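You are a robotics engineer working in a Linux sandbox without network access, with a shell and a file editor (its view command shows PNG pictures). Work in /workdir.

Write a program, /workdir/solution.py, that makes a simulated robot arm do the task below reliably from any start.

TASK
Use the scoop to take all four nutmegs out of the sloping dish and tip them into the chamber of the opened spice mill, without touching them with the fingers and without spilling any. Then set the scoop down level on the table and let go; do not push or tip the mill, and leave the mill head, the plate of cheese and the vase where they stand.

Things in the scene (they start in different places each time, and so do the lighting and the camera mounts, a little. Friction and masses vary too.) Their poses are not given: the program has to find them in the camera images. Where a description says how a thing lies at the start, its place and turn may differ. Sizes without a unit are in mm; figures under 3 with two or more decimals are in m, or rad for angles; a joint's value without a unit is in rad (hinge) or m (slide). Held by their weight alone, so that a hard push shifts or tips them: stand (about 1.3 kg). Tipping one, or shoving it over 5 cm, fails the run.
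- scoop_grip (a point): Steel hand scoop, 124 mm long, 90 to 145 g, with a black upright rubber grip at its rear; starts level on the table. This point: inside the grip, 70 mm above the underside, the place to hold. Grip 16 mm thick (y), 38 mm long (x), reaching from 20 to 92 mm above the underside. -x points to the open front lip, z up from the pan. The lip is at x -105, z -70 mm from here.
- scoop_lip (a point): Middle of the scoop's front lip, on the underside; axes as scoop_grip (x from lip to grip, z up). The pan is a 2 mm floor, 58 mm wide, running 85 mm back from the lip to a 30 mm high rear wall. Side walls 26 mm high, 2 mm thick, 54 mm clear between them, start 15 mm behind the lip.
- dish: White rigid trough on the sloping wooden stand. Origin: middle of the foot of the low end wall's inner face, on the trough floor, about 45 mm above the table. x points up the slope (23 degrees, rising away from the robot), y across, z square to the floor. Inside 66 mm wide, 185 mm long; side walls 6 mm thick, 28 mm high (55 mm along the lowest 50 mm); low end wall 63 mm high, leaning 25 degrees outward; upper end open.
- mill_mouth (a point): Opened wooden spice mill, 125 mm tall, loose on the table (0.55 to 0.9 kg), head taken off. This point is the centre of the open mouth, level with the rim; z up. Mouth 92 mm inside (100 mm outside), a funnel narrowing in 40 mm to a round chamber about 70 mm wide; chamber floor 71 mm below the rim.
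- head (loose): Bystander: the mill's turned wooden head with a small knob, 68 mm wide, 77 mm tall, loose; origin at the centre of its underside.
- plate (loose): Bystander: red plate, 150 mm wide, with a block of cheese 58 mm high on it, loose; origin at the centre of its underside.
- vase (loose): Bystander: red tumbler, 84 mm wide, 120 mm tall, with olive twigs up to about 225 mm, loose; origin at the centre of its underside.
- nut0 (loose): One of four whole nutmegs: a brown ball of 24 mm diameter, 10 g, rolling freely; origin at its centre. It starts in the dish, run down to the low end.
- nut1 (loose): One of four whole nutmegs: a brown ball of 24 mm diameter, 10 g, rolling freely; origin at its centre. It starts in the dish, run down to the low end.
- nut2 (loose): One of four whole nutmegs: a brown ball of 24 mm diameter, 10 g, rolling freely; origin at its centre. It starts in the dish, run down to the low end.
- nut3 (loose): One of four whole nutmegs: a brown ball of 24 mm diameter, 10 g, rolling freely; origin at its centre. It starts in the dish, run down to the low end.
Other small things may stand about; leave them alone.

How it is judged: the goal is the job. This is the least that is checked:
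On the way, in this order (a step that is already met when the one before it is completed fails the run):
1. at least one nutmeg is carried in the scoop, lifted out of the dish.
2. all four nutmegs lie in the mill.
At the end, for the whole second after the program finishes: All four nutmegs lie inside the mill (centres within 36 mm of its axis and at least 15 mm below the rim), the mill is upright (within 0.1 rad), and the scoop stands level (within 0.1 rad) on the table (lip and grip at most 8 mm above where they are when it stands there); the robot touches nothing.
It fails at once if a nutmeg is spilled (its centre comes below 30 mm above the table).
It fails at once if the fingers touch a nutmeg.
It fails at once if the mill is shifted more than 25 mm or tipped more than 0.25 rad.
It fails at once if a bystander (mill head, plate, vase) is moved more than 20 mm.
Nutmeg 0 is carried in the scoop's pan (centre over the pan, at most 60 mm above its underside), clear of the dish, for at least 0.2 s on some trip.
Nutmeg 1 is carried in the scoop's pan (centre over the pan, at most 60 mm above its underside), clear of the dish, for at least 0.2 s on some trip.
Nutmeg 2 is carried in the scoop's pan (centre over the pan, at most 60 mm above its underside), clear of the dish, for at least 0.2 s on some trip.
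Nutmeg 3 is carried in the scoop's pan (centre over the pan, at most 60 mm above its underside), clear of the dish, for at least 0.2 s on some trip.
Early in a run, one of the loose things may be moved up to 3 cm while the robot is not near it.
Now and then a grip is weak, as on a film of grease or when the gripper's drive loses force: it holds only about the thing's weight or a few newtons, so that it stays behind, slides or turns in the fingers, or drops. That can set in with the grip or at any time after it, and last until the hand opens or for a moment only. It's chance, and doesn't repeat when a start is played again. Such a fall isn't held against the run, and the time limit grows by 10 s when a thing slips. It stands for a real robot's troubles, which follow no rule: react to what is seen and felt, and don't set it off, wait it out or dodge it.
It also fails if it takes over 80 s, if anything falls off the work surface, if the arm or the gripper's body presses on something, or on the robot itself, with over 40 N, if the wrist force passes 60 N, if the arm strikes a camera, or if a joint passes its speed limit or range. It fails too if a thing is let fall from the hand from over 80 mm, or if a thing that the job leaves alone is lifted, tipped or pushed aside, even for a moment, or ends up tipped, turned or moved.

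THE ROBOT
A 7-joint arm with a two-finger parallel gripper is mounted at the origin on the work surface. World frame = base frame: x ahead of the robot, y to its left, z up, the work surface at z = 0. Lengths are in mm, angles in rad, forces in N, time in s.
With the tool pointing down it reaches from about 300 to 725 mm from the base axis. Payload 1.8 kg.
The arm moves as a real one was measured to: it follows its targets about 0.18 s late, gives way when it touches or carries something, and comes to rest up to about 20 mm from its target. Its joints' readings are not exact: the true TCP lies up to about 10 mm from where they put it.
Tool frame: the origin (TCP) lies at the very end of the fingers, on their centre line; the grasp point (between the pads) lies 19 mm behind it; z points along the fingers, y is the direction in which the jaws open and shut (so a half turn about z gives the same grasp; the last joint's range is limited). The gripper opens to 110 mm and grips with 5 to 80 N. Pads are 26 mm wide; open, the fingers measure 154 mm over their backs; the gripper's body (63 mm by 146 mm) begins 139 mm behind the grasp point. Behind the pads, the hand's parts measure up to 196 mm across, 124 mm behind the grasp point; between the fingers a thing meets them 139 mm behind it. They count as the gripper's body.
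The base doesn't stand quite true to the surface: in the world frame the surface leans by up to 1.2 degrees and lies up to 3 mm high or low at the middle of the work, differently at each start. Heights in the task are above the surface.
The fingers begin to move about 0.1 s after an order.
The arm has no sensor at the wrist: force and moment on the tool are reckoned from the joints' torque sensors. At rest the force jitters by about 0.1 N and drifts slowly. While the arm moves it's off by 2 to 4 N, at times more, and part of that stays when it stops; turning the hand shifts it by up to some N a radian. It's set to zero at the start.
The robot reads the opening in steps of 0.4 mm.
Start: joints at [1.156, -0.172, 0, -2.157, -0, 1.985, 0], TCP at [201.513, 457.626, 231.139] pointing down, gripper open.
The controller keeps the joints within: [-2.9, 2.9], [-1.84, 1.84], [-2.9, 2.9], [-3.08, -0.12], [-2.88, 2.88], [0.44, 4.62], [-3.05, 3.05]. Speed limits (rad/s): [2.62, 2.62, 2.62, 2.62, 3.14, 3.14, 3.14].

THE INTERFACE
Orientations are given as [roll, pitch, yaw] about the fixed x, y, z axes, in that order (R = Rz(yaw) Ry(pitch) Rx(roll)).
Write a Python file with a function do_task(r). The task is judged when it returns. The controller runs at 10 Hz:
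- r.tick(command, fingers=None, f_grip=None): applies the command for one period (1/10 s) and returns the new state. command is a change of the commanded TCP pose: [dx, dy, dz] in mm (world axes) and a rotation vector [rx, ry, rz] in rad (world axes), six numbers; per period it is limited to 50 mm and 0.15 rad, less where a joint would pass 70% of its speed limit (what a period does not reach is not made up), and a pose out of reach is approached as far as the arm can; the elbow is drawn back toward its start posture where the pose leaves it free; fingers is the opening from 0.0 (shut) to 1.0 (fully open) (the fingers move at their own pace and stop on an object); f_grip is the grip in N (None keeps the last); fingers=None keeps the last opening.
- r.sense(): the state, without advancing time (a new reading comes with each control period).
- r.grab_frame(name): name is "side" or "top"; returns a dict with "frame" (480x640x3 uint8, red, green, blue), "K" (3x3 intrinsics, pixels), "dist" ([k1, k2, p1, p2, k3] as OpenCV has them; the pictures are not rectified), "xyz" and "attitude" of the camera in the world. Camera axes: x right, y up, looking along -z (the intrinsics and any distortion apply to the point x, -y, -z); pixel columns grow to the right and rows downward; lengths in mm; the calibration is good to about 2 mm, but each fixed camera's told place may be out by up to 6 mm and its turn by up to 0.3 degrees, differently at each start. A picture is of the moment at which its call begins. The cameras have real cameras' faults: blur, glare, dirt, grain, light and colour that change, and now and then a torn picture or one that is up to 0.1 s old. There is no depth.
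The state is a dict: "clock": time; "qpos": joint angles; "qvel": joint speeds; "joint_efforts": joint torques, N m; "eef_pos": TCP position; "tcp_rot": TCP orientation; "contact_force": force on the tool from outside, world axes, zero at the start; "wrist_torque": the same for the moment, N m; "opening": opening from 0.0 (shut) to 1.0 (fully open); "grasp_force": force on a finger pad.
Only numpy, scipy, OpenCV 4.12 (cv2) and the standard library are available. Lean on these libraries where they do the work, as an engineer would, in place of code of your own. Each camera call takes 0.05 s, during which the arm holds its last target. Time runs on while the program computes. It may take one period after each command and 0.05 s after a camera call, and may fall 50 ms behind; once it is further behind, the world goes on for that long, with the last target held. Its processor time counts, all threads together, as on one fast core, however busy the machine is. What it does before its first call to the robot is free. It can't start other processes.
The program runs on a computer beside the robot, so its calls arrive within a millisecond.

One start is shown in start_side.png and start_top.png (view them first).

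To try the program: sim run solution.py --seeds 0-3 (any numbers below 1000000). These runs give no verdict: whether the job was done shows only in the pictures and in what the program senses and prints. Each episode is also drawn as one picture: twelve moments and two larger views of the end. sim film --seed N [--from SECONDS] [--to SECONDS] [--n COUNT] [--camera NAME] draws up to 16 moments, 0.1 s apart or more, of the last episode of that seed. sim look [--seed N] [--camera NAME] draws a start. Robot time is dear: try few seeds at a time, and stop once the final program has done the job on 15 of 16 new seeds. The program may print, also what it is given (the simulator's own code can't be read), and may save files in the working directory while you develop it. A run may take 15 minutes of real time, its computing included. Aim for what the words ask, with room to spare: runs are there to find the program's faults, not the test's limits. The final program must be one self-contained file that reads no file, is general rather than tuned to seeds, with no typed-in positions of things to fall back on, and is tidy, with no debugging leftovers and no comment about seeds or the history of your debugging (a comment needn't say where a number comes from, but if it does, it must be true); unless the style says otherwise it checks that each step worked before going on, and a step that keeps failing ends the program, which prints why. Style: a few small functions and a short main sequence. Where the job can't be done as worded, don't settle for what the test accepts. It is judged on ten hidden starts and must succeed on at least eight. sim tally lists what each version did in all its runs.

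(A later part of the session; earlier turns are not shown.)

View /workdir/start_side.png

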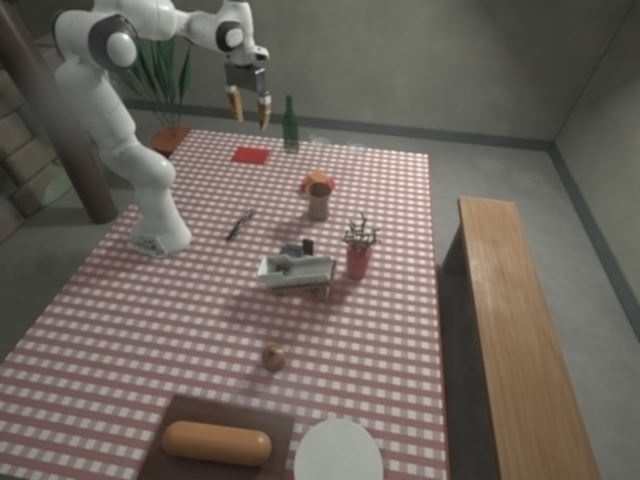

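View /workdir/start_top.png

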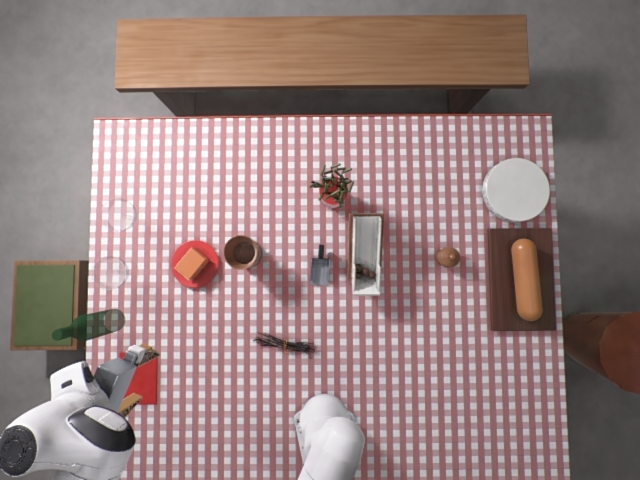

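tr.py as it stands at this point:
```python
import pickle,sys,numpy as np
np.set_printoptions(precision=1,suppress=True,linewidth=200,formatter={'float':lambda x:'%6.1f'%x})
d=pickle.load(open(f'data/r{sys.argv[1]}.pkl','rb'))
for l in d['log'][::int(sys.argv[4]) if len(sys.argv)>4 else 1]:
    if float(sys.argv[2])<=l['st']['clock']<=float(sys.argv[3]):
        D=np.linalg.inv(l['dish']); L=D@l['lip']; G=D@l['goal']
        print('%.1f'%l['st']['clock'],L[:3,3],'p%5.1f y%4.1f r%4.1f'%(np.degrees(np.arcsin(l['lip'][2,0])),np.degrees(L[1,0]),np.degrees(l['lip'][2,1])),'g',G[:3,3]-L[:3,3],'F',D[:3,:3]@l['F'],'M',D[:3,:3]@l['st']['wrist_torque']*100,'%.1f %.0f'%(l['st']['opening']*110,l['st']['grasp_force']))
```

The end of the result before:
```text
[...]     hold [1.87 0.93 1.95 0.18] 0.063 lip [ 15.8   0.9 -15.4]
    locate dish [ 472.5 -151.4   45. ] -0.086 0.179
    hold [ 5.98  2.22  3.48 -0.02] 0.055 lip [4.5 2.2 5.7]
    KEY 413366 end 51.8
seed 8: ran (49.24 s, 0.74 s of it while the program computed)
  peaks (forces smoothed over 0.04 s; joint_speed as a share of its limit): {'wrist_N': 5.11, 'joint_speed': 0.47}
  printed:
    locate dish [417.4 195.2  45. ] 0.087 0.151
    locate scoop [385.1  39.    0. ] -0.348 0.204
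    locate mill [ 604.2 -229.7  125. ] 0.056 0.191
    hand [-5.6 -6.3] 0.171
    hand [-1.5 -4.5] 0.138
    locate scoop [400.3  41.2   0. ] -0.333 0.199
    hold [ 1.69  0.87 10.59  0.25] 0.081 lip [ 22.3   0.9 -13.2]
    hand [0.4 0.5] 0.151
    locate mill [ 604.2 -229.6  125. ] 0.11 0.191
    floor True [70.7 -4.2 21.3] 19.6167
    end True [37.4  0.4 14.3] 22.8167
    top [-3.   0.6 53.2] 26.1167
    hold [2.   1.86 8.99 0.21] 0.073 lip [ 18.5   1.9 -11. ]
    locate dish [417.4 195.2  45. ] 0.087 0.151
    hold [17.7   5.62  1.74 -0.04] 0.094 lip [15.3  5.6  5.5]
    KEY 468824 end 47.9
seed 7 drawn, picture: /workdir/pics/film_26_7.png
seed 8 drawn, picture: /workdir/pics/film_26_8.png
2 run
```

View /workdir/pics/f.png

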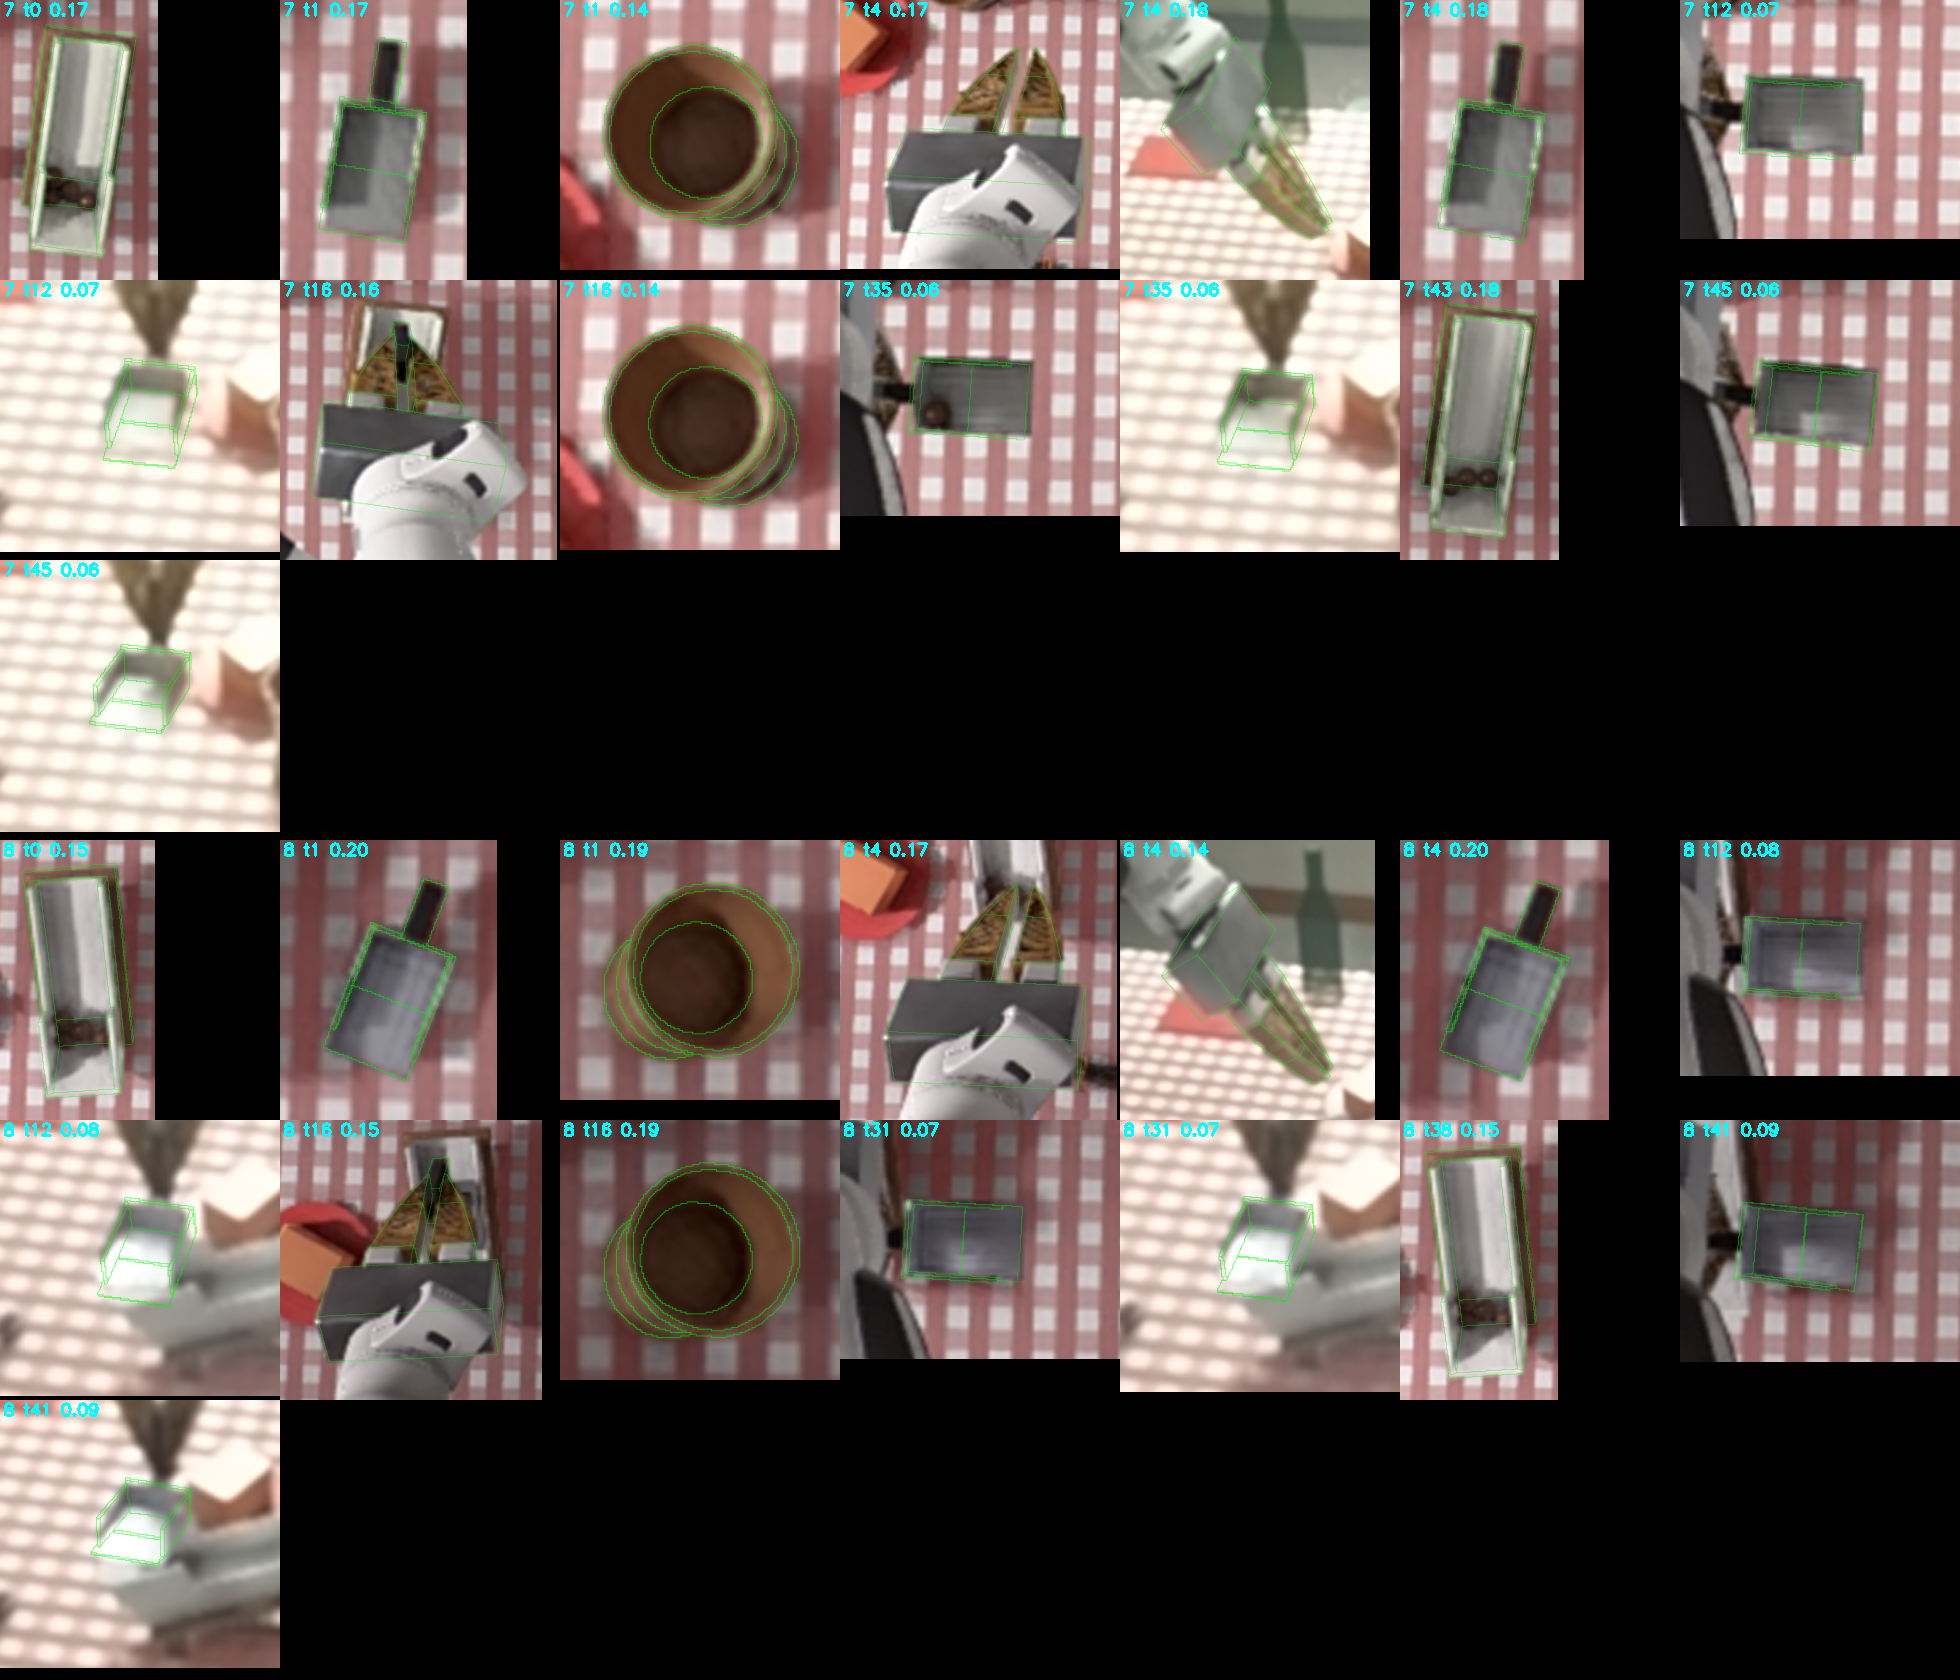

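```bash
cd /workdir; python3 tr.py 7 15 31 2; echo; python3 tr.py 8 15.5 24 1
```

```text
15.1 [  72.8   -1.3  122.0] p 14.3 y-2.2 r 0.3 g [ -12.0    1.3  -38.3] F [   0.1   -2.1    0.6] M [ -19.9   92.5   -7.0] 13.7 70
15.3 [  80.0    3.9   72.9] p 22.6 y-2.3 r 0.6 g [ -11.2   -3.9  -22.6] F [  -0.1   -2.2    0.6] M [ -12.1  117.5  -15.3] 13.7 70
15.5 [  73.4    6.3   41.3] p 28.0 y-1.8 r 0.5 g [  -3.4   -6.3    3.7] F [  -2.7   -1.6    0.1] M [  -0.8  164.2   -7.5] 13.7 70
15.7 [  67.1    3.8   33.6] p 29.0 y-1.3 r 0.1 g [   2.9   -3.8   11.4] F [  -1.6   -2.5    0.6] M [ -12.3  162.0  -17.6] 13.7 70
16.2 [  67.1    9.2   35.6] p 29.2 y-1.0 r-0.1 g [   1.9   -3.3    9.8] F [  -1.4   -1.2    0.5] M [  -0.9  162.2   -5.1] 13.7 70
16.4 [  66.9    4.6   36.1] p 29.3 y-0.7 r-0.4 g [   3.1   -4.6    8.9] F [  -0.9   -1.0    0.4] M [   2.1  158.0   -7.7] 13.7 70
16.6 [  68.1   -5.5   37.8] p 29.4 y-0.5 r-0.8 g [   1.9    5.5    7.2] F [  -2.6   -1.2    0.5] M [  -4.4  173.2    1.4] 13.7 70
16.8 [  69.2   -5.8   39.6] p 29.0 y-0.3 r-0.6 g [   0.8    5.8    5.4] F [  -1.1   -1.8   -0.5] M [ -12.1  166.1  -10.4] 13.7 70
17.0 [  70.4   -2.3   41.4] p 28.6 y-0.1 r-0.1 g [  -0.4    2.3    3.6] F [  -1.3   -3.0   -0.3] M [ -23.5  164.7  -16.0] 13.7 70
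17.2 [  71.4    0.3   43.0] p 28.4 y-0.0 r 0.2 g [  -1.4   -0.3    0.3] F [  -0.6    0.1    0.4] M [ -22.8  168.8   -9.7] 13.7 70
17.4 [  71.4    0.9   43.4] p 28.3 y 0.0 r 0.3 g [  -1.4   -0.9   -2.9] F [  -0.3    0.2    0.3] M [ -20.7  162.9  -10.2] 13.7 70
17.6 [  71.4    0.6   43.4] p 28.3 y 0.2 r 0.2 g [  -1.4   -0.6   -5.8] F [  -0.1    0.3    0.4] M [ -21.8  161.3  -10.3] 13.7 70
17.8 [  71.3    0.7   43.2] p 28.3 y 0.2 r 0.2 g [  -1.3   -0.7   -8.4] F [  -0.3    0.4    0.4] M [ -20.3  162.0   -8.5] 13.7 70
18.0 [  69.9    1.7   41.6] p 28.1 y 0.2 r 0.3 g [   0.1   -1.7   -9.5] F [  -0.1    0.5    1.7] M [ -13.2  150.8   -8.1] 13.7 70
18.2 [  67.5    3.1   39.0] p 27.8 y 0.1 r 0.4 g [   2.5   -3.1   -8.5] F [  -0.0    0.2    1.5] M [ -14.1  151.1   -9.7] 13.7 70
18.4 [  65.8    4.0   37.2] p 27.6 y 0.1 r 0.5 g [   4.2   -4.0   -8.6] F [   0.2    0.0    1.8] M [ -16.9  146.2  -14.1] 13.7 70
18.6 [  64.4    3.9   36.0] p 27.5 y 0.1 r 0.5 g [   5.6   -3.9   -8.9] F [  -0.1   -0.2    1.7] M [ -21.1  151.0  -13.3] 13.7 70
18.8 [  64.4    2.7   34.9] p 27.5 y 0.0 r 0.5 g [   5.6   -2.7   -9.5] F [   0.0    0.5    1.1] M [ -17.1  153.1  -10.6] 13.7 70
19.0 [  66.4    0.4   33.6] p 27.9 y-0.0 r 0.2 g [   3.6   -0.4  -10.3] F [  -0.5    0.1    0.6] M [ -21.5  164.2  -11.3] 13.7 70
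19.2 [  68.1   -1.8   31.7] p 28.1 y-0.1 r 0.0 g [   1.9    1.8  -11.2] F [  -0.3    0.2   -0.4] M [ -23.7  170.0  -10.5] 13.7 70
19.4 [  69.2   -2.5   29.0] p 28.1 y-0.1 r-0.1 g [   0.8    2.5  -11.9] F [  -0.3    1.0    0.6] M [  -9.8  161.8   -6.3] 13.7 70
19.6 [  70.3   -0.4   25.7] p 28.2 y 0.0 r-0.0 g [  -0.3    0.4  -11.3] F [  -0.5    0.9    0.5] M [ -10.7  166.1   -3.6] 13.7 70
19.8 [  70.8    1.3   22.6] p 28.2 y 0.1 r-0.0 g [  -0.8   -1.3  -10.5] F [  -0.6    1.0    0.5] M [ -12.3  165.9   -3.2] 13.7 70
20.0 [  70.8    1.7   20.1] p 28.2 y 0.1 r 0.0 g [  -0.8   -1.7  -10.7] F [  -0.7    0.8    1.3] M [ -11.0  159.6   -6.1] 13.7 70
20.2 [  70.6    1.3   17.7] p 28.2 y 0.0 r 0.1 g [  -0.6   -1.3  -10.3] F [   0.4    0.9    1.3] M [  -8.5  150.0   -8.6] 13.7 70
20.4 [  70.3    0.5   15.6] p 28.2 y 0.0 r 0.0 g [  -0.3   -0.5  -10.5] F [   0.1    0.7    0.8] M [ -14.9  159.6   -9.3] 13.7 70
20.6 [  70.1   -0.2   13.5] p 28.2 y-0.0 r 0.1 g [  -0.1    0.2  -10.4] F [   0.3    1.0    1.8] M [  -5.0  145.4   -7.3] 13.7 70
20.8 [  69.9   -1.0   11.3] p 28.1 y-0.0 r 0.0 g [   0.1    1.0   -9.7] F [   0.0    0.8    2.1] M [  -6.4  147.1   -7.8] 13.7 70
21.0 [  69.8   -1.7    9.8] p 28.1 y-0.0 r 0.0 g [   0.2    1.7   -9.6] F [   0.3    1.1    2.0] M [  -4.9  147.5   -6.0] 13.7 70
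21.2 [  70.4   -0.3    8.4] p 28.2 y-0.0 r 0.0 g [  -0.4    0.3   -9.6] F [  -0.1    0.1    2.5] M [ -10.7  147.6  -12.4] 13.7 70
21.4 [  70.8    1.8    7.0] p 28.2 y 0.0 r 0.0 g [  -0.8   -1.8   -9.3] F [  -0.1    0.0    1.8] M [ -13.9  152.8  -11.7] 13.7 70
21.6 [  71.0    2.6    5.6] p 28.3 y 0.1 r 0.0 g [  -1.0   -2.6   -9.4] F [  -0.0    0.6    1.5] M [ -16.2  154.5   -9.4] 13.7 70
21.8 [  70.7    2.0    4.2] p 28.3 y 0.1 r 0.0 g [  -0.7   -2.0   -9.9] F [   0.2    0.9    1.1] M [ -10.5  153.8   -7.7] 13.7 70
22.0 [  70.2    0.6    2.4] p 28.2 y 0.0 r-0.0 g [  -0.2   -0.6  -10.4] F [   0.8    1.0    0.6] M [  -9.9  151.6   -8.5] 13.7 70
22.2 [  70.0   -0.2    0.2] p 28.2 y-0.0 r-0.0 g [  -0.0    0.2  -10.8] F [  -0.3    1.0    0.4] M [ -13.6  164.5   -5.1] 13.7 70
22.4 [  69.9   -0.2   -2.4] p 28.2 y 0.0 r 0.0 g [   0.1    0.2  -10.6] F [   0.1    0.7    1.4] M [ -11.1  151.9   -9.7] 13.7 70
22.6 [  70.0    0.1   -4.9] p 28.1 y 0.0 r 0.0 g [   0.0   -0.1  -10.1] F [   0.1    1.5    1.3] M [  -2.3  152.2   -2.0] 13.7 70
22.8 [  70.3    0.1   -5.7] p 28.2 y-0.0 r 0.1 g [  -0.3   -0.1   -9.7] F [  -0.8    1.8    5.4] M [  13.2  211.8   -0.3] 13.7 70
23.0 [  70.3   -0.0   -5.6] p 28.3 y-0.0 r 0.1 g [  -2.3    0.0   -7.5] F [  -1.2    1.7    5.0] M [  17.1  225.6   -1.6] 13.7 70
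23.2 [  70.4   -0.1   -5.6] p 28.3 y 0.0 r 0.0 g [  -6.4    0.1   -5.0] F [  -0.7    2.1    4.7] M [  28.3  209.4   -2.8] 13.7 70
23.4 [  70.4   -0.3   -5.5] p 28.3 y 0.0 r 0.0 g [ -10.4    0.3   -2.9] F [  -0.9    2.4    3.9] M [  37.0  204.9   -3.4] 13.7 70
23.6 [  70.3   -0.3   -5.4] p 28.3 y 0.0 r 0.0 g [ -14.3    0.3   -1.2] F [  -0.1    2.5    3.3] M [  35.7  168.4   -1.7] 13.7 70
23.8 [  68.8   -1.8   -5.2] p 28.3 y-0.1 r-0.1 g [ -16.3    1.8   -1.2] F [   1.8    1.6    1.4] M [   6.3  134.9  -12.3] 13.7 70
24.0 [  65.9   -2.5   -5.2] p 28.2 y-0.1 r-0.2 g [ -16.1    2.5   -2.0] F [   0.6    1.2    0.9] M [  -1.6  146.2   -7.7] 13.7 70
24.2 [  63.6   -2.4   -5.3] p 28.1 y-0.2 r-0.2 g [ -17.5    2.4   -2.6] F [   1.3    1.3    2.0] M [   0.2  129.3   -8.6] 13.7 70
24.4 [  60.8   -2.5   -5.3] p 28.2 y-0.1 r-0.1 g [ -17.8    2.5   -2.4] F [   0.7    0.9    1.7] M [  -6.1  139.0   -7.9] 13.7 70
24.6 [  57.2   -2.4   -5.4] p 28.2 y-0.1 r-0.1 g [ -17.7    2.4   -2.5] F [   0.3    0.4    2.2] M [ -15.3  140.2  -10.0] 13.7 70
24.8 [  53.5   -2.1   -5.5] p 28.1 y-0.0 r-0.0 g [ -17.5    2.1   -1.9] F [   1.4    0.0    3.3] M [ -18.0  121.7  -20.3] 13.7 70
25.0 [  49.3   -1.5   -5.4] p 28.0 y 0.0 r-0.0 g [ -15.8    1.5   -1.2] F [   2.4   -0.1    2.8] M [ -15.3  114.2  -23.2] 13.7 70
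25.2 [  45.4   -0.5   -5.4] p 27.9 y 0.0 r 0.0 g [ -14.3    0.5   -0.3] F [   1.1    0.4    1.9] M [ -14.5  134.2  -14.9] 13.7 70
25.4 [  42.0    0.3   -5.4] p 27.9 y 0.0 r 0.0 g [ -13.9   -0.3   -0.3] F [   1.8    0.6    2.4] M [  -8.8  129.0  -14.1] 13.7 70
25.6 [  39.0    1.3   -5.4] p 28.0 y 0.1 r-0.0 g [ -13.2   -1.3    0.5] F [   1.5    0.2    3.3] M [  -8.2  123.5  -19.4] 13.7 70
25.8 [  35.9    1.9   -5.2] p 28.0 y 0.1 r-0.0 g [ -13.0   -1.9    0.9] F [   0.4    0.4    1.3] M [ -14.5  146.9  -10.5] 13.7 70
26.0 [  33.1    1.9   -4.9] p 28.1 y 0.1 r-0.0 g [ -13.6   -1.9   -0.4] F [   0.3    0.7    1.0] M [ -11.1  150.9   -9.9] 13.7 70
26.2 [  29.6    1.1   -5.5] p 28.2 y 0.0 r 0.0 g [ -13.9   -1.1   -0.7] F [  -0.5    1.3    0.9] M [  -5.2  157.8   -1.8] 13.7 70
26.4 [  27.5    0.4   -5.7] p 28.4 y-0.0 r 0.1 g [ -15.8   -0.4   -1.1] F [   0.6    1.3    2.0] M [   0.8  140.2   -5.5] 13.7 70
26.6 [  24.8   -0.1   -5.7] p 28.4 y-0.0 r 0.0 g [ -16.4    0.1   -1.1] F [   1.5    1.4    1.2] M [   0.8  116.1  -12.0] 13.7 70
26.8 [  23.6    0.8   -5.5] p 28.5 y-0.1 r 0.2 g [ -17.6   -0.8   -2.6] F [   2.6    1.5    0.0] M [   8.0  101.8  -17.1] 13.7 70
27.0 [  22.6    1.9   -5.8] p 28.5 y-0.1 r 0.2 g [ -18.2   -1.9   -3.8] F [   2.7    0.9    1.4] M [   5.9   87.0  -20.1] 13.7 70
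27.2 [  22.2    1.9   -5.8] p 28.5 y-0.1 r 0.2 g [ -19.3   -1.9   -4.1] F [   3.2    1.3    1.8] M [  19.6   74.5  -18.4] 13.7 70
27.4 [  22.8    0.6   -5.3] p 28.2 y 0.5 r-0.2 g [ -19.3   -0.6   -4.8] F [   1.9    2.6    0.1] M [  57.5   95.6  -17.6] 13.7 70
27.6 [  24.5   -3.0   -2.3] p 26.3 y 0.9 r-1.2 g [ -23.9    3.0   -5.0] F [   0.9    2.2    0.9] M [  44.4  108.4  -11.6] 13.7 70
27.8 [  18.9   -2.5   -0.1] p 23.5 y 0.7 r-1.2 g [ -21.1    2.5   -4.1] F [   2.3    1.0    1.4] M [  26.8   84.7  -24.2] 13.7 70
28.0 [  14.3   -2.1    3.4] p 21.1 y 0.5 r-1.2 g [ -17.8    2.1   -3.9] F [   4.2    1.3    0.5] M [  20.0   -7.7  -13.6] 13.7 70
28.2 [  12.6   -2.1   10.1] p 18.7 y 0.4 r-0.8 g [ -17.3    2.1   -6.8] F [   3.0    0.8    1.6] M [   5.1    4.7   -6.4] 13.7 70
28.4 [   9.7   -1.9   17.6] p 16.0 y 0.3 r-0.3 g [ -15.6    1.9  -10.5] F [   2.9    1.2    0.9] M [ -15.2   23.6    2.3] 13.7 70
28.6 [   7.3   -1.6   21.8] p 13.3 y 0.2 r 0.0 g [ -14.7    1.6  -11.2] F [   2.6    1.1    1.5] M [ -18.8   23.1    2.5] 13.7 70
28.8 [   6.5   -0.5   22.6] p 10.6 y 0.1 r 0.2 g [ -15.7    0.5   -8.4] F [   2.0    1.4    1.1] M [ -18.4   24.2   10.0] 13.7 70
29.0 [   6.3    0.5   22.5] p  8.0 y 0.1 r 0.3 g [ -17.1   -0.5   -4.7] F [   3.3    0.3    2.1] M [ -27.6   -8.4    3.1] 13.7 70
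29.2 [   5.3    0.7   23.9] p  5.5 y 0.1 r 0.3 g [ -17.2   -0.7   -2.3] F [   4.0    1.0    1.5] M [ -20.6  -19.6   -0.1] 13.7 70
29.4 [   2.8    0.5   28.0] p  3.0 y 0.0 r 0.3 g [ -15.8   -0.5   -2.5] F [   3.0    0.8    1.8] M [ -23.2   -6.6    0.9] 13.7 70
29.6 [  -1.0   -0.3   32.9] p  0.5 y-0.0 r 0.3 g [ -13.5    0.3   -3.8] F [   1.8    0.6    1.1] M [ -27.3   16.9    1.3] 13.7 70
29.8 [  -3.5   -0.0   35.8] p -1.7 y-0.1 r 0.3 g [ -13.7    0.0   -3.6] F [   2.1    0.6    1.1] M [ -19.7  -25.9    0.5] 13.7 70
30.0 [  -4.1    0.1   37.9] p -3.7 y-0.1 r 0.2 g [ -15.4   -0.1   -2.5] F [   3.5    1.2    1.0] M [ -14.9  -64.5   -4.8] 13.7 70
30.2 [  -4.6   -0.2   40.0] p -5.5 y-0.1 r 0.2 g [ -13.6    0.2   -4.0] F [   2.2    1.8    2.2] M [  -0.2  -38.7   -0.2] 13.7 70
30.4 [  -4.5   -0.8   40.0] p -6.1 y-0.1 r 0.2 g [ -13.1    0.8   -3.7] F [   1.9    1.0    0.8] M [ -14.7  -32.6   -0.2] 13.7 70
30.6 [  -4.6   -1.0   40.1] p -6.1 y-0.0 r 0.1 g [ -12.3    1.0   -2.0] F [   1.4    1.3    1.2] M [  -9.1  -25.7    0.9] 13.7 70
30.8 [  -4.8   -0.8   41.1] p -6.2 y 0.0 r 0.0 g [  -7.3    0.8    8.3] F [   1.5    1.0    0.4] M [ -12.8  -39.2    1.4] 13.7 70
31.0 [  -8.1    0.8   54.0] p -8.2 y 0.1 r 0.1 g [   2.5   -0.8   10.6] F [   0.6    0.5    0.0] M [ -26.3    1.7   -1.4] 13.7 70

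15.6 [  70.6    4.3   54.3] p 26.9 y-0.9 r-0.4 g [  -0.6   -4.3   -9.3] F [  -2.1    4.8   -3.3] M [  10.4  148.7  -28.6] 13.7 70
15.7 [  66.2    3.4   40.7] p 28.8 y-0.7 r-0.2 g [   3.8   -3.4    4.3] F [  -3.6    4.6   -4.7] M [   9.7  162.9  -22.4] 13.7 70
15.8 [  61.5    0.8   33.4] p 29.3 y-0.5 r-0.2 g [   8.5   -0.8   11.6] F [  -2.6    4.1   -3.8] M [   9.2  178.3  -25.2] 13.7 70
15.8 [  60.6   -2.1   31.7] p 29.3 y-0.6 r-0.2 g [   9.4    2.1   13.3] F [  -1.3    3.5   -3.1] M [   0.2  166.5  -33.2] 13.7 70
15.9 [  61.6   -3.0   32.0] p 29.4 y-0.7 r-0.1 g [   8.4    3.0   13.0] F [  -1.1    4.9   -3.4] M [   6.7  156.0  -32.8] 13.7 70
16.3 [  64.2   -4.4   33.1] p 29.6 y-1.0 r 0.0 g [   6.1    4.7   11.8] F [  -2.6    3.6   -3.7] M [   1.2  158.2  -18.0] 13.7 70
16.4 [  64.3   -3.9   33.4] p 29.6 y-1.0 r 0.0 g [   5.8    4.0   11.5] F [  -2.7    3.9   -3.7] M [   4.3  161.5  -21.1] 13.7 70
16.5 [  65.1   -3.1   34.4] p 29.7 y-0.7 r 0.1 g [   4.9    3.1   10.6] F [  -2.7    4.1   -3.5] M [   2.6  161.1  -21.4] 13.7 70
16.6 [  66.5   -1.9   35.8] p 29.7 y-0.5 r 0.2 g [   3.5    1.9    9.2] F [  -1.9    5.1   -4.2] M [   1.6  154.2  -31.4] 13.7 70
16.7 [  68.2   -0.5   37.4] p 29.8 y-0.3 r 0.3 g [   1.8    0.5    7.6] F [  -1.7    3.7   -3.6] M [   0.0  155.1  -21.4] 13.7 70
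16.8 [  69.8    1.0   38.9] p 29.9 y-0.1 r 0.4 g [   0.2   -1.0    6.1] F [  -2.7    3.7   -3.1] M [   0.9  159.5  -15.5] 13.7 70
16.9 [  71.0    2.3   40.2] p 29.9 y 0.1 r 0.5 g [  -1.0   -2.3    4.8] F [  -2.9    3.4   -3.5] M [  -1.5  157.4  -13.1] 13.7 70
17.0 [  71.3    2.5   41.3] p 29.8 y 0.2 r 0.5 g [  -1.3   -2.5    3.7] F [  -2.8    3.1   -3.5] M [  -3.0  157.9  -11.6] 13.7 70
17.1 [  71.1    2.3   42.2] p 29.6 y 0.2 r 0.4 g [  -1.1   -2.3    2.8] F [  -2.4    4.2   -3.7] M [  -1.1  156.5  -21.5] 13.7 70
17.2 [  70.9    2.0   43.0] p 29.3 y 0.2 r 0.2 g [  -0.9   -2.0    2.0] F [  -2.7    4.3   -3.7] M [   0.2  156.0  -20.8] 13.7 70
17.3 [  70.8    1.5   43.8] p 29.1 y 0.2 r 0.1 g [  -0.8   -1.5   -0.4] F [   0.2    0.4   -0.3] M [  -1.7  152.8  -20.1] 13.7 70
17.4 [  70.8    0.8   44.3] p 29.0 y 0.1 r-0.0 g [  -0.8   -0.8   -2.6] F [   0.2    0.4   -0.4] M [  -2.0  148.4  -21.0] 13.7 70
17.5 [  70.6   -0.0   44.3] p 28.9 y 0.1 r-0.1 g [  -0.6    0.0   -4.4] F [  -0.1    0.8    0.2] M [   1.3  154.3  -25.1] 13.7 70
17.6 [  70.0   -0.6   43.8] p 28.8 y 0.1 r-0.2 g [  -0.0    0.6   -5.4] F [  -0.2    0.7    0.0] M [   0.0  150.5  -22.4] 13.7 70
17.7 [  69.4   -0.6   42.8] p 28.6 y 0.0 r-0.2 g [   0.6    0.6   -5.9] F [  -0.4    0.9    0.2] M [   3.6  154.1  -23.6] 13.7 70
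17.8 [  68.9   -0.4   41.4] p 28.4 y-0.0 r-0.1 g [   1.1    0.4   -6.0] F [  -0.3    0.1    0.3] M [   1.1  154.5  -17.3] 13.7 70
17.9 [  68.4    0.0   39.9] p 28.2 y-0.1 r-0.0 g [   1.6   -0.0   -5.9] F [   0.7   -0.4    0.2] M [   0.1  151.8  -20.3] 13.7 70
18.0 [  68.0    0.6   38.4] p 27.9 y-0.2 r 0.1 g [   2.0   -0.6   -5.9] F [   0.7    0.4    0.7] M [   1.9  155.1  -25.5] 13.7 70
18.1 [  67.6    1.3   37.1] p 27.7 y-0.2 r 0.2 g [   2.4   -1.3   -5.9] F [   0.5    0.1    0.4] M [   2.2  152.0  -21.4] 13.7 70
18.2 [  67.2    2.0   35.9] p 27.6 y-0.2 r 0.2 g [   2.8   -2.0   -6.1] F [   1.2    0.3    0.3] M [   1.7  147.5  -26.8] 13.7 70
18.3 [  66.8    2.2   34.8] p 27.4 y-0.1 r 0.2 g [   3.2   -2.2   -6.5] F [   0.9    0.5   -0.1] M [   0.8  144.8  -27.0] 13.7 70
18.4 [  66.8    0.7   33.7] p 27.4 y 0.2 r-0.1 g [   3.2   -0.7   -7.0] F [   1.0    0.8   -0.2] M [   3.0  143.0  -28.6] 13.7 70
18.5 [  67.2   -2.4   32.5] p 27.4 y 0.5 r-0.5 g [   2.8    2.4   -7.5] F [   0.9    0.5    1.0] M [   7.4  151.9  -26.0] 13.7 70
18.6 [  67.7   -6.1   31.2] p 27.3 y 0.8 r-0.9 g [   2.3    6.1   -7.2] F [   0.9    0.5    0.7] M [   6.9  151.7  -29.8] 13.7 70
18.7 [  68.1   -8.6   29.8] p 27.3 y 0.9 r-1.2 g [   1.9    8.6   -7.1] F [   0.4    0.4    0.2] M [   2.3  148.3  -26.1] 13.7 70
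18.8 [  68.3   -9.3   28.5] p 27.4 y 0.8 r-1.3 g [   1.7    9.3   -7.3] F [  -0.1    0.7    0.7] M [   5.1  153.5  -25.7] 13.7 70
18.9 [  68.8   -8.5   27.3] p 27.6 y 0.7 r-1.2 g [   1.2    8.5   -7.4] F [  -0.4    0.8    0.8] M [   9.7  154.9  -23.1] 13.7 70
19.0 [  69.3   -7.3   26.1] p 27.8 y 0.5 r-1.1 g [   0.7    7.3   -7.4] F [  -0.1    0.3    0.6] M [   7.8  154.8  -21.2] 13.7 70
19.1 [  69.7   -6.3   24.9] p 28.0 y 0.4 r-0.9 g [   0.3    6.3   -7.5] F [  -0.1   -0.3    0.8] M [   8.3  155.7  -18.6] 13.7 70
19.2 [  70.1   -5.5   23.7] p 28.1 y 0.3 r-0.7 g [  -0.1    5.5   -7.5] F [  -0.4    0.2    1.0] M [   9.5  158.6  -18.9] 13.7 70
19.3 [  70.3   -4.7   22.4] p 28.2 y 0.2 r-0.5 g [  -0.3    4.7   -7.3] F [  -0.1    0.4    1.0] M [   9.4  158.0  -21.4] 13.7 70
19.4 [  70.6   -4.4   21.5] p 28.3 y 0.1 r-0.4 g [  -0.6    4.4   -7.6] F [  -1.1    0.1    5.8] M [ -10.0  218.7  -29.2] 13.7 70
19.5 [  70.7   -4.3   21.4] p 28.3 y 0.1 r-0.4 g [  -0.7    4.3   -6.4] F [  -1.3    0.0    7.2] M [ -36.0  228.2  -29.1] 13.7 70
19.6 [  70.7   -4.2   21.3] p 28.3 y 0.1 r-0.5 g [  -0.7    4.2   -4.7] F [  -1.4   -0.3    6.9] M [ -44.2  230.7  -32.5] 13.7 70
19.7 [  70.7   -4.2   21.3] p 28.3 y 0.1 r-0.5 g [  -2.7    4.2   -2.5] F [  -1.6   -0.4    7.0] M [ -44.7  236.9  -29.1] 13.7 70
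19.8 [  70.7   -4.0   21.4] p 28.3 y 0.1 r-0.5 g [  -4.7    4.0   -0.2] F [  -1.5   -1.0    6.4] M [ -70.0  225.6  -27.6] 13.7 70
19.9 [  70.8   -2.8   21.8] p 28.3 y-0.0 r-0.3 g [  -6.8    2.8    1.3] F [  -0.2   -0.8    4.0] M [ -42.4  170.3  -22.8] 13.7 70
20.0 [  70.7    0.7   22.7] p 28.3 y-0.4 r 0.2 g [  -8.7   -0.7    1.3] F [  -0.3   -0.2    0.1] M [  -1.7  152.0  -16.9] 13.7 70
20.1 [  70.1    5.3   23.7] p 28.3 y-0.6 r 0.7 g [ -10.1   -5.3   -0.5] F [   0.0    0.1    1.1] M [   5.1  156.5  -16.0] 13.7 70
20.2 [  69.4    8.0   24.1] p 28.2 y-0.5 r 0.8 g [ -11.4   -8.0   -1.4] F [   0.5    0.2    0.7] M [   5.4  154.4  -16.4] 13.7 70
20.3 [  68.4    8.5   23.9] p 28.2 y-0.5 r 0.8 g [ -12.2   -8.5   -1.7] F [   0.6   -0.3    0.5] M [   1.9  150.8  -15.1] 13.7 70
20.4 [  66.6    7.9   23.2] p 28.0 y-0.5 r 0.7 g [ -12.2   -7.9   -1.7] F [   0.5   -1.1    0.2] M [  -2.9  150.9  -12.5] 13.7 70
20.5 [  64.4    7.2   22.3] p 27.9 y-0.5 r 0.7 g [ -11.7   -7.2   -1.6] F [   0.3   -1.0    0.8] M [   0.7  155.8  -14.2] 13.7 70
20.6 [  62.1    6.7   21.5] p 27.7 y-0.4 r 0.7 g [ -11.3   -6.7   -1.3] F [   0.4    0.5    0.3] M [  -1.8  151.1  -23.3] 13.7 70
20.7 [  59.8    7.0   20.6] p 27.6 y-0.4 r 0.7 g [ -10.9   -7.0   -1.2] F [   0.4    0.7    0.4] M [  -0.6  148.5  -24.7] 13.7 70
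20.8 [  57.5    7.4   19.7] p 27.5 y-0.1 r 0.6 g [ -10.4   -7.4   -1.0] F [   0.5    0.3    1.4] M [  -0.7  154.1  -21.0] 13.7 70
20.9 [  55.8    6.4   18.7] p 27.5 y 0.3 r 0.3 g [ -10.5   -6.4   -0.3] F [   0.9    0.8    1.4] M [   6.5  157.3  -26.4] 13.7 70
21.0 [  54.1    5.1   17.9] p 27.6 y 0.6 r 0.1 g [ -10.4   -5.1    0.2] F [   0.6    0.1    1.2] M [   5.3  156.6  -22.5] 13.7 70
21.1 [  52.4    3.9   17.3] p 27.7 y 0.7 r-0.1 g [ -10.5   -3.9    0.5] F [   0.5   -0.1    1.2] M [   4.8  159.0  -23.1] 13.7 70
21.2 [  50.7    3.0   16.9] p 27.9 y 0.7 r-0.2 g [ -10.6   -3.0    0.5] F [   0.1   -0.4    0.4] M [   0.7  153.8  -16.5] 13.7 70
21.3 [  48.9    2.0   16.7] p 28.0 y 0.6 r-0.2 g [ -10.8   -2.0   -0.1] F [   0.3   -0.1    0.2] M [  -0.7  151.7  -19.7] 13.7 70
21.4 [  47.1    1.0   16.5] p 28.1 y 0.4 r-0.2 g [ -10.8   -1.0   -0.6] F [   0.7    0.6   -0.1] M [   0.7  148.8  -26.6] 13.7 70
21.5 [  45.3    0.2   16.1] p 28.2 y 0.2 r-0.2 g [ -10.7   -0.2   -1.2] F [   0.8    0.5   -0.9] M [  10.1  137.9  -26.1] 13.7 70
21.6 [  43.6    0.3   15.6] p 28.3 y 0.1 r-0.1 g [ -10.7   -0.3   -2.0] F [   0.1    0.3   -0.3] M [   9.9  144.5  -21.0] 13.7 70
21.7 [  42.0    0.4   14.8] p 28.4 y-0.0 r 0.0 g [ -11.0   -0.4   -2.3] F [   0.3    0.5    0.9] M [  17.3  152.3  -21.6] 13.7 70
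21.8 [  40.2    0.4   13.9] p 28.4 y-0.1 r 0.1 g [ -11.1   -0.4   -1.8] F [   1.1    0.7    1.1] M [  20.3  151.5  -24.2] 13.7 70
21.9 [  38.4    0.5   13.0] p 28.3 y-0.1 r 0.1 g [ -10.9   -0.5   -1.4] F [   1.2   -0.6    2.0] M [  13.5  120.4  -18.3] 13.7 70
22.0 [  38.4    0.4   13.0] p 28.5 y-0.1 r 0.1 g [ -12.4   -0.4   -1.4] F [   1.4   -0.3    1.8] M [  28.4  126.1  -19.1] 13.7 70
22.1 [  38.2    0.4   13.2] p 28.5 y-0.0 r 0.1 g [ -13.6   -0.4   -1.6] F [   1.4   -0.4    1.9] M [  27.8  110.1  -15.1] 13.7 70
22.2 [  38.0    0.3   13.5] p 28.6 y 0.0 r 0.1 g [ -14.8   -0.3   -1.9] F [   1.7   -0.4    1.8] M [  29.0   98.3  -15.8] 13.7 70
22.3 [  37.9    0.3   13.8] p 28.7 y 0.1 r 0.1 g [ -15.9   -0.3   -2.3] F [   1.7    0.2    1.6] M [  33.8   87.9  -18.5] 13.7 70
22.4 [  37.7    0.2   14.0] p 28.7 y 0.1 r 0.0 g [ -17.1   -0.2   -2.8] F [   2.3    0.8    1.0] M [  38.8   75.2  -23.0] 13.7 70
22.5 [  37.6    0.2   14.2] p 28.8 y 0.1 r 0.0 g [ -17.9   -0.2   -3.4] F [   2.8    0.8    0.9] M [  43.4   64.3  -22.8] 13.7 70
22.6 [  37.6    0.2   14.3] p 28.8 y 0.1 r 0.0 g [ -18.6   -0.2   -3.9] F [   3.0    0.5    1.2] M [  31.9   58.3  -23.4] 13.7 70
22.7 [  37.5    0.3   14.3] p 28.8 y 0.0 r 0.1 g [ -19.3   -0.3   -4.3] F [   3.0    0.5    1.3] M [  19.1   53.7  -24.5] 13.7 70
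22.8 [  37.4    0.4   14.3] p 28.7 y-0.1 r 0.2 g [ -19.8   -0.4   -4.6] F [   3.2   -0.3    1.8] M [   8.1   50.7  -24.2] 13.7 70
22.9 [  37.3    0.6   14.2] p 28.7 y-0.4 r 0.3 g [ -18.5   -0.6   -6.5] F [   2.8   -0.4    2.1] M [   7.0   60.1  -22.0] 13.7 70
23.0 [  37.5    0.9   14.4] p 28.6 y-0.8 r 0.6 g [ -19.4   -0.9   -4.8] F [   1.2    0.6    1.9] M [  13.4  106.8  -23.2] 13.7 70
23.1 [  36.7    0.3   15.7] p 28.1 y-1.1 r 0.8 g [ -19.9   -0.3   -4.6] F [   3.1    2.1    1.6] M [  45.1   57.1  -34.9] 13.7 70
23.2 [  35.6    0.1   18.3] p 27.3 y-1.2 r 0.9 g [ -19.4   -0.1   -5.3] F [   3.3    1.8    1.2] M [  55.6   55.5  -33.4] 13.7 70
23.3 [  34.2   -0.2   21.1] p 26.2 y-1.1 r 0.8 g [ -18.6    0.2   -6.2] F [   2.5    1.7    1.0] M [  49.6   57.2  -31.9] 13.7 70
23.4 [  32.8   -0.4   23.5] p 24.8 y-0.9 r 0.5 g [ -18.2    0.4   -6.9] F [   1.9    1.5    1.4] M [  45.7   62.5  -27.8] 13.7 70
23.5 [  31.4   -0.7   25.5] p 23.4 y-0.6 r 0.3 g [ -17.9    0.7   -7.2] F [   1.9    0.6    1.5] M [  48.0   77.9  -20.2] 13.7 70
23.6 [  27.3   -1.7   26.2] p 21.7 y-0.3 r-0.1 g [ -14.9    1.7   -6.2] F [   0.6    1.1    0.9] M [  59.6  110.0  -27.3] 13.7 70
23.7 [  22.9   -1.9   26.2] p 20.0 y-0.0 r-0.4 g [ -12.2    1.9   -4.9] F [   0.3    1.2    1.7] M [  38.8  118.5  -28.3] 13.7 70
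23.8 [  19.9   -2.1   26.5] p 18.4 y 0.1 r-0.5 g [ -10.8    2.1   -3.7] F [   1.0    1.3    1.8] M [  35.9  112.3  -32.4] 13.7 70
23.9 [  18.0   -2.3   27.0] p 17.0 y 0.2 r-0.6 g [ -10.3    2.3   -2.7] F [   1.1    0.6    2.1] M [  31.5  104.9  -27.2] 13.7 70
```

```bash
cd /workdir; cat > q.py <<'E'
import pickle,sys,numpy as np
np.set_printoptions(linewidth=220,formatter={'float':lambda x:'%6.1f'%x})
d=pickle.load(open(f'data/r{sys.argv[1]}.pkl','rb'));q0=None
for l in d['log']:
    if float(sys.argv[2])<=l['st']['clock']<=float(sys.argv[3]):
        q=l['st']['qpos']
        if q0 is None: q0=q;print(q.round(2).tolist())
        print('%.1f'%l['st']['clock'],(q-q0)*1000,l['trim']*[1,1,1,1000,1000,1000],l['st']['joint_efforts']*10)
E
python3 q.py 8 16.3 21.5; python3 -c "import matplotlib"
```

```text
[-0.08, -0.34, 0.45, -2.7, -0.59, 3.03, 0.9]
16.3 [   0.0    0.0    0.0    0.0    0.0    0.0    0.0] [   7.0   -1.1   -0.5    7.6  -46.0   -2.2] [  -6.2 -185.4  -72.7  259.3   21.2   43.8   -5.4]
16.4 [   4.6   -0.0   -4.2    0.1   -0.0   -0.0   -1.4] [   7.2   -0.1    0.5    7.1  -42.2    1.5] [  -8.1 -184.1  -74.5  260.9   25.2   41.3   -6.5]
16.5 [  15.0   -0.0  -14.3    0.8    1.3   -0.0   -7.8] [   7.3    0.9    1.5    6.4  -38.5    5.3] [  -9.4 -182.8  -72.9  260.2   27.0   38.3   -6.9]
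16.6 [  27.5   -0.0  -26.1    2.2    8.5   -0.0  -19.6] [   7.4    1.7    2.5    5.6  -34.7    8.8] [ -11.0 -183.1  -73.2  257.8   25.7   35.1   -7.5]
16.7 [  40.1   -0.0  -37.4    4.1   18.0   -0.0  -33.3] [   7.2    2.2    3.5    4.3  -31.0   10.9] [  -6.3 -180.4  -66.7  257.0   25.2   32.6   -6.6]
16.8 [  51.9    0.0  -47.8    5.9   27.7   -0.0  -46.2] [   6.9    2.3    4.5    2.4  -27.2   11.6] [  -9.0 -180.3  -68.4  260.9   25.9   29.9   -6.1]
16.9 [  62.6   -0.0  -56.8    7.8   36.6   -1.4  -57.4] [   6.4    2.0    5.5   -0.1  -23.5   10.9] [  -7.6 -182.8  -66.7  264.2   26.3   29.6   -5.8]
17.0 [  72.6    0.0  -64.2   10.7   44.8   -8.5  -66.4] [   5.7    1.3    6.5   -3.1  -19.7    9.3] [  -6.9 -185.2  -65.5  265.7   26.1   30.2   -5.6]
17.1 [  81.5   -0.0  -70.3   14.3   52.1  -18.5  -73.6] [   5.1    0.7    7.2   -5.8  -16.0    7.3] [  -9.2 -187.2  -67.3  263.2   25.2   29.8   -6.7]
17.2 [  89.3    0.0  -75.4   18.0   58.5  -29.0  -79.3] [   4.6    0.0    7.8   -7.9  -12.2    5.6] [ -11.1 -188.7  -68.9  265.0   25.3   29.7   -6.6]
17.3 [  96.0    0.0  -79.8   21.6   63.9  -38.7  -84.1] [   4.5   -0.5    7.7   -9.3   -8.5    4.1] [ -10.9 -188.8  -67.4  264.8   24.6   29.9   -6.4]
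17.4 [  99.1   -0.0  -82.0   24.3   65.7  -45.6  -85.7] [   4.3   -0.9    7.6  -10.1   -4.7    3.1] [ -10.8 -185.4  -67.5  265.0   24.6   29.9   -6.5]
17.5 [  99.1    0.1  -82.1   25.5   65.7  -49.7  -85.7] [   4.2   -1.1    7.5  -10.2   -1.1    2.5] [ -14.6 -179.5  -69.3  263.9   23.5   29.2   -6.7]
17.6 [  99.1    1.7  -82.4   26.4   65.7  -52.0  -85.7] [   4.0   -1.1    7.5   -9.9    2.2    2.4] [ -15.9 -180.0  -69.4  265.7   22.6   29.4   -6.4]
17.7 [  99.1    5.7  -83.0   28.0   65.7  -52.8  -85.7] [   4.0   -0.9    7.5   -9.2    4.9    2.5] [ -17.5 -181.3  -70.1  265.7   21.8   29.0   -6.4]
17.8 [  99.1   11.6  -83.8   30.3   65.7  -52.8  -85.7] [   4.1   -0.8    7.5   -8.7    6.9    2.9] [ -15.2 -184.0  -65.7  266.2   20.9   30.3   -6.1]
17.9 [  99.1   18.4  -84.7   33.4   65.7  -52.8  -85.7] [   4.4   -0.7    7.7   -8.3    7.9    3.3] [ -13.3 -185.9  -61.9  261.8   18.5   30.7   -6.3]
18.0 [  99.1   25.3  -85.2   36.6   65.7  -52.8  -85.6] [   4.8   -0.6    7.8   -8.3    7.9    3.9] [ -17.9 -187.5  -63.3  259.6   16.1   30.4   -6.6]
18.1 [  99.1   31.7  -85.3   39.7   65.7  -52.8  -85.6] [   5.2   -0.8    8.0   -8.6    6.9    4.5] [ -19.7 -190.7  -61.2  260.9   13.6   32.0   -5.9]
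18.2 [  99.1   37.2  -85.3   42.4   65.7  -52.8  -85.7] [   5.8   -1.0    8.3   -9.1    5.1    5.1] [ -21.8 -191.9  -58.5  258.1    9.4   32.9   -5.7]
18.3 [  98.8   41.8  -85.3   44.5   63.8  -52.8  -85.7] [   6.5   -1.5    8.5   -9.8    2.5    5.6] [ -25.4 -194.3  -56.6  259.1    8.6   34.8   -4.0]
18.4 [  96.5   45.5  -85.3   46.3   56.3  -52.8  -85.7] [   7.3   -2.0    8.8  -10.4   -0.7    5.7] [ -26.8 -195.1  -52.9  258.6    8.8   36.8   -2.0]
18.5 [  91.5   48.9  -85.3   48.0   45.0  -52.8  -85.7] [   8.1   -2.1    9.2   -9.8   -4.0    5.1] [ -26.1 -192.1  -45.8  256.2    8.9   38.7    0.7]
18.6 [  83.0   52.2  -82.6   49.8   32.1  -52.8  -84.3] [   8.7   -1.4    9.4   -7.5   -7.3    3.6] [ -24.8 -193.3  -44.2  256.4    8.6   41.6    1.9]
18.7 [  72.1   55.3  -75.9   51.7   18.6  -52.8  -75.6] [   9.0   -0.4    9.7   -3.8  -10.5    1.5] [ -23.8 -196.2  -45.0  260.1    9.4   44.8    2.2]
18.8 [  61.4   58.0  -67.2   53.3    5.2  -51.4  -61.9] [   9.3    0.6    9.8   -0.0  -13.5   -0.1] [ -26.8 -194.5  -48.2  259.8    9.9   45.0    2.0]
18.9 [  50.3   60.4  -57.5   53.7   -8.4  -45.7  -46.0] [   9.5    1.6   10.0    3.7  -16.1   -1.1] [ -29.0 -193.2  -51.2  259.9   10.7   44.1    2.5]
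19.0 [  39.2   63.0  -48.0   53.7  -21.4  -38.3  -30.5] [   9.6    2.6   10.1    7.5  -18.1   -1.6] [ -26.6 -192.1  -49.8  257.8   10.9   44.0    2.5]
19.1 [  29.0   65.8  -40.0   53.7  -32.9  -30.7  -17.2] [   9.6    3.6   10.2   11.2  -19.2   -1.8] [ -24.7 -190.7  -48.0  257.1   11.1   44.2    2.9]
19.2 [  19.9   68.9  -33.3   53.7  -42.8  -23.4   -6.2] [   9.5    4.6   10.2   15.0  -19.7   -1.7] [ -26.8 -190.2  -50.1  257.1   11.3   43.6    2.6]
19.3 [  11.9   72.3  -27.8   53.7  -51.0  -16.6    2.8] [   9.4    5.6   10.2   18.2  -19.6   -1.4] [ -26.9 -189.9  -50.1  254.8   11.4   43.1    2.1]
19.4 [   5.5   74.6  -23.7   53.9  -57.6  -11.7    9.2] [   9.2    6.6   10.2   20.5  -19.2   -1.1] [ -26.0 -183.1  -47.4  250.8   10.4   43.5    2.3]
19.5 [   1.7   74.6  -19.9   54.3  -62.5  -11.3   15.3] [   9.0    7.6   10.1   22.4  -18.5   -0.6] [ -27.5 -180.8  -50.2  249.9   11.4   44.2    2.8]
19.6 [   1.1   74.6  -19.0   54.4  -63.2  -11.3   16.2] [   8.7    8.6   10.1   24.3  -17.6    0.1] [ -23.2 -183.3  -52.6  251.3   14.3   44.3    2.1]
19.7 [   1.1   74.6  -19.0   54.4  -63.2  -11.3   16.2] [   8.6    9.6   10.1   26.2  -16.7    0.8] [ -15.4 -187.1  -57.6  252.5   20.0   44.6    0.9]
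19.8 [   1.5   74.6  -19.2   54.4  -63.2  -11.3   16.2] [   8.5   10.6   10.1   28.1  -15.7    1.5] [  -7.2 -192.8  -61.9  251.0   25.9   45.1    0.1]
19.9 [   7.5   74.6  -24.1   54.4  -60.3  -11.3   16.2] [   8.4   11.6   10.1   30.0  -14.8    2.1] [  -5.0 -196.4  -59.6  247.1   26.4   43.8   -2.4]
20.0 [  20.1   74.6  -32.7   54.4  -50.9  -11.3   16.2] [   8.4   12.3   10.1   31.1  -13.9    3.0] [  -7.5 -204.4  -60.2  247.6   25.8   43.6   -3.9]
20.1 [  33.3   74.6  -39.3   54.4  -41.9  -11.3   16.2] [   8.4   12.1   10.1   30.1  -13.3    4.5] [ -12.6 -203.1  -62.3  239.4   24.9   41.6   -4.2]
20.2 [  39.8   74.6  -41.0   54.4  -39.0  -11.3   16.2] [   8.5   11.1   10.1   27.1  -13.1    5.9] [ -12.2 -202.3  -61.4  234.1   25.1   41.9   -3.2]
20.3 [  41.1   74.6  -41.0   53.2  -39.0  -11.3   16.2] [   8.7   10.1   10.1   23.6  -13.1    6.7] [  -8.9 -204.3  -55.8  234.2   22.6   43.2   -3.6]
20.4 [  41.1   74.6  -41.0   50.6  -39.0  -11.3   16.2] [   8.8    9.1   10.1   20.1  -13.3    7.2] [  -9.0 -206.5  -50.3  236.7   20.4   44.5   -3.0]
20.5 [  41.1   74.6  -41.0   47.3  -39.0  -11.3   16.2] [   9.0    8.1   10.1   16.9  -14.1    7.7] [ -12.9 -206.7  -46.9  235.9   17.4   44.7   -2.8]
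20.6 [  41.1   74.6  -41.0   43.8  -39.0  -10.6   16.2] [   9.2    7.1   10.1   14.0  -15.7    8.4] [ -21.0 -209.1  -46.7  234.5   13.8   44.3   -3.5]
20.7 [  41.0   74.6  -39.8   40.0  -39.0   -8.5   16.2] [   9.3    6.1   10.1   11.3  -17.9    9.0] [ -26.6 -210.7  -45.9  233.1   10.8   44.1   -2.7]
20.8 [  36.5   74.4  -33.8   35.9  -40.8   -4.5   16.2] [   9.5    5.1   10.1    8.6  -20.8    9.3] [ -27.6 -207.9  -47.3  230.2   10.2   43.2   -0.5]
20.9 [  25.7   72.6  -23.4   31.2  -46.8    1.1   16.2] [   9.6    4.1   10.1    6.3  -24.0    8.5] [ -26.6 -205.1  -48.1  226.8   10.0   42.5    1.4]
21.0 [  12.7   69.4  -11.6   25.3  -53.8    7.6   18.3] [   9.8    3.1   10.1    5.2  -26.8    6.3] [ -24.2 -203.3  -47.9  229.0   10.6   42.9    2.4]
21.1 [  -0.2   64.6    0.2   18.8  -61.2   13.4   25.2] [   9.9    2.1   10.1    5.1  -29.2    3.0] [ -23.1 -198.9  -48.0  228.0   10.9   43.0    2.5]
21.2 [ -12.4   58.5   11.7   11.9  -67.4   18.8   34.0] [  10.0    1.1   10.1    5.7  -30.9   -0.4] [ -22.3 -197.2  -49.9  232.3   12.1   44.1    3.0]
21.3 [ -23.5   51.9   22.2    4.5  -71.8   23.9   42.3] [  10.0    0.4   10.1    6.5  -32.1   -3.5] [ -23.2 -192.4  -51.7  230.3   12.0   43.5    2.3]
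21.4 [ -34.3   45.3   32.1   -3.0  -75.1   29.4   50.0] [  10.1   -0.1   10.1    7.4  -32.6   -5.8] [ -24.6 -187.9  -54.5  227.7   11.5   42.9    1.9]
Traceback (most recent call last):
  File "<string>", line 1, in <module>
    import matplotlib
ModuleNotFoundError: No module named 'matplotlib'
```

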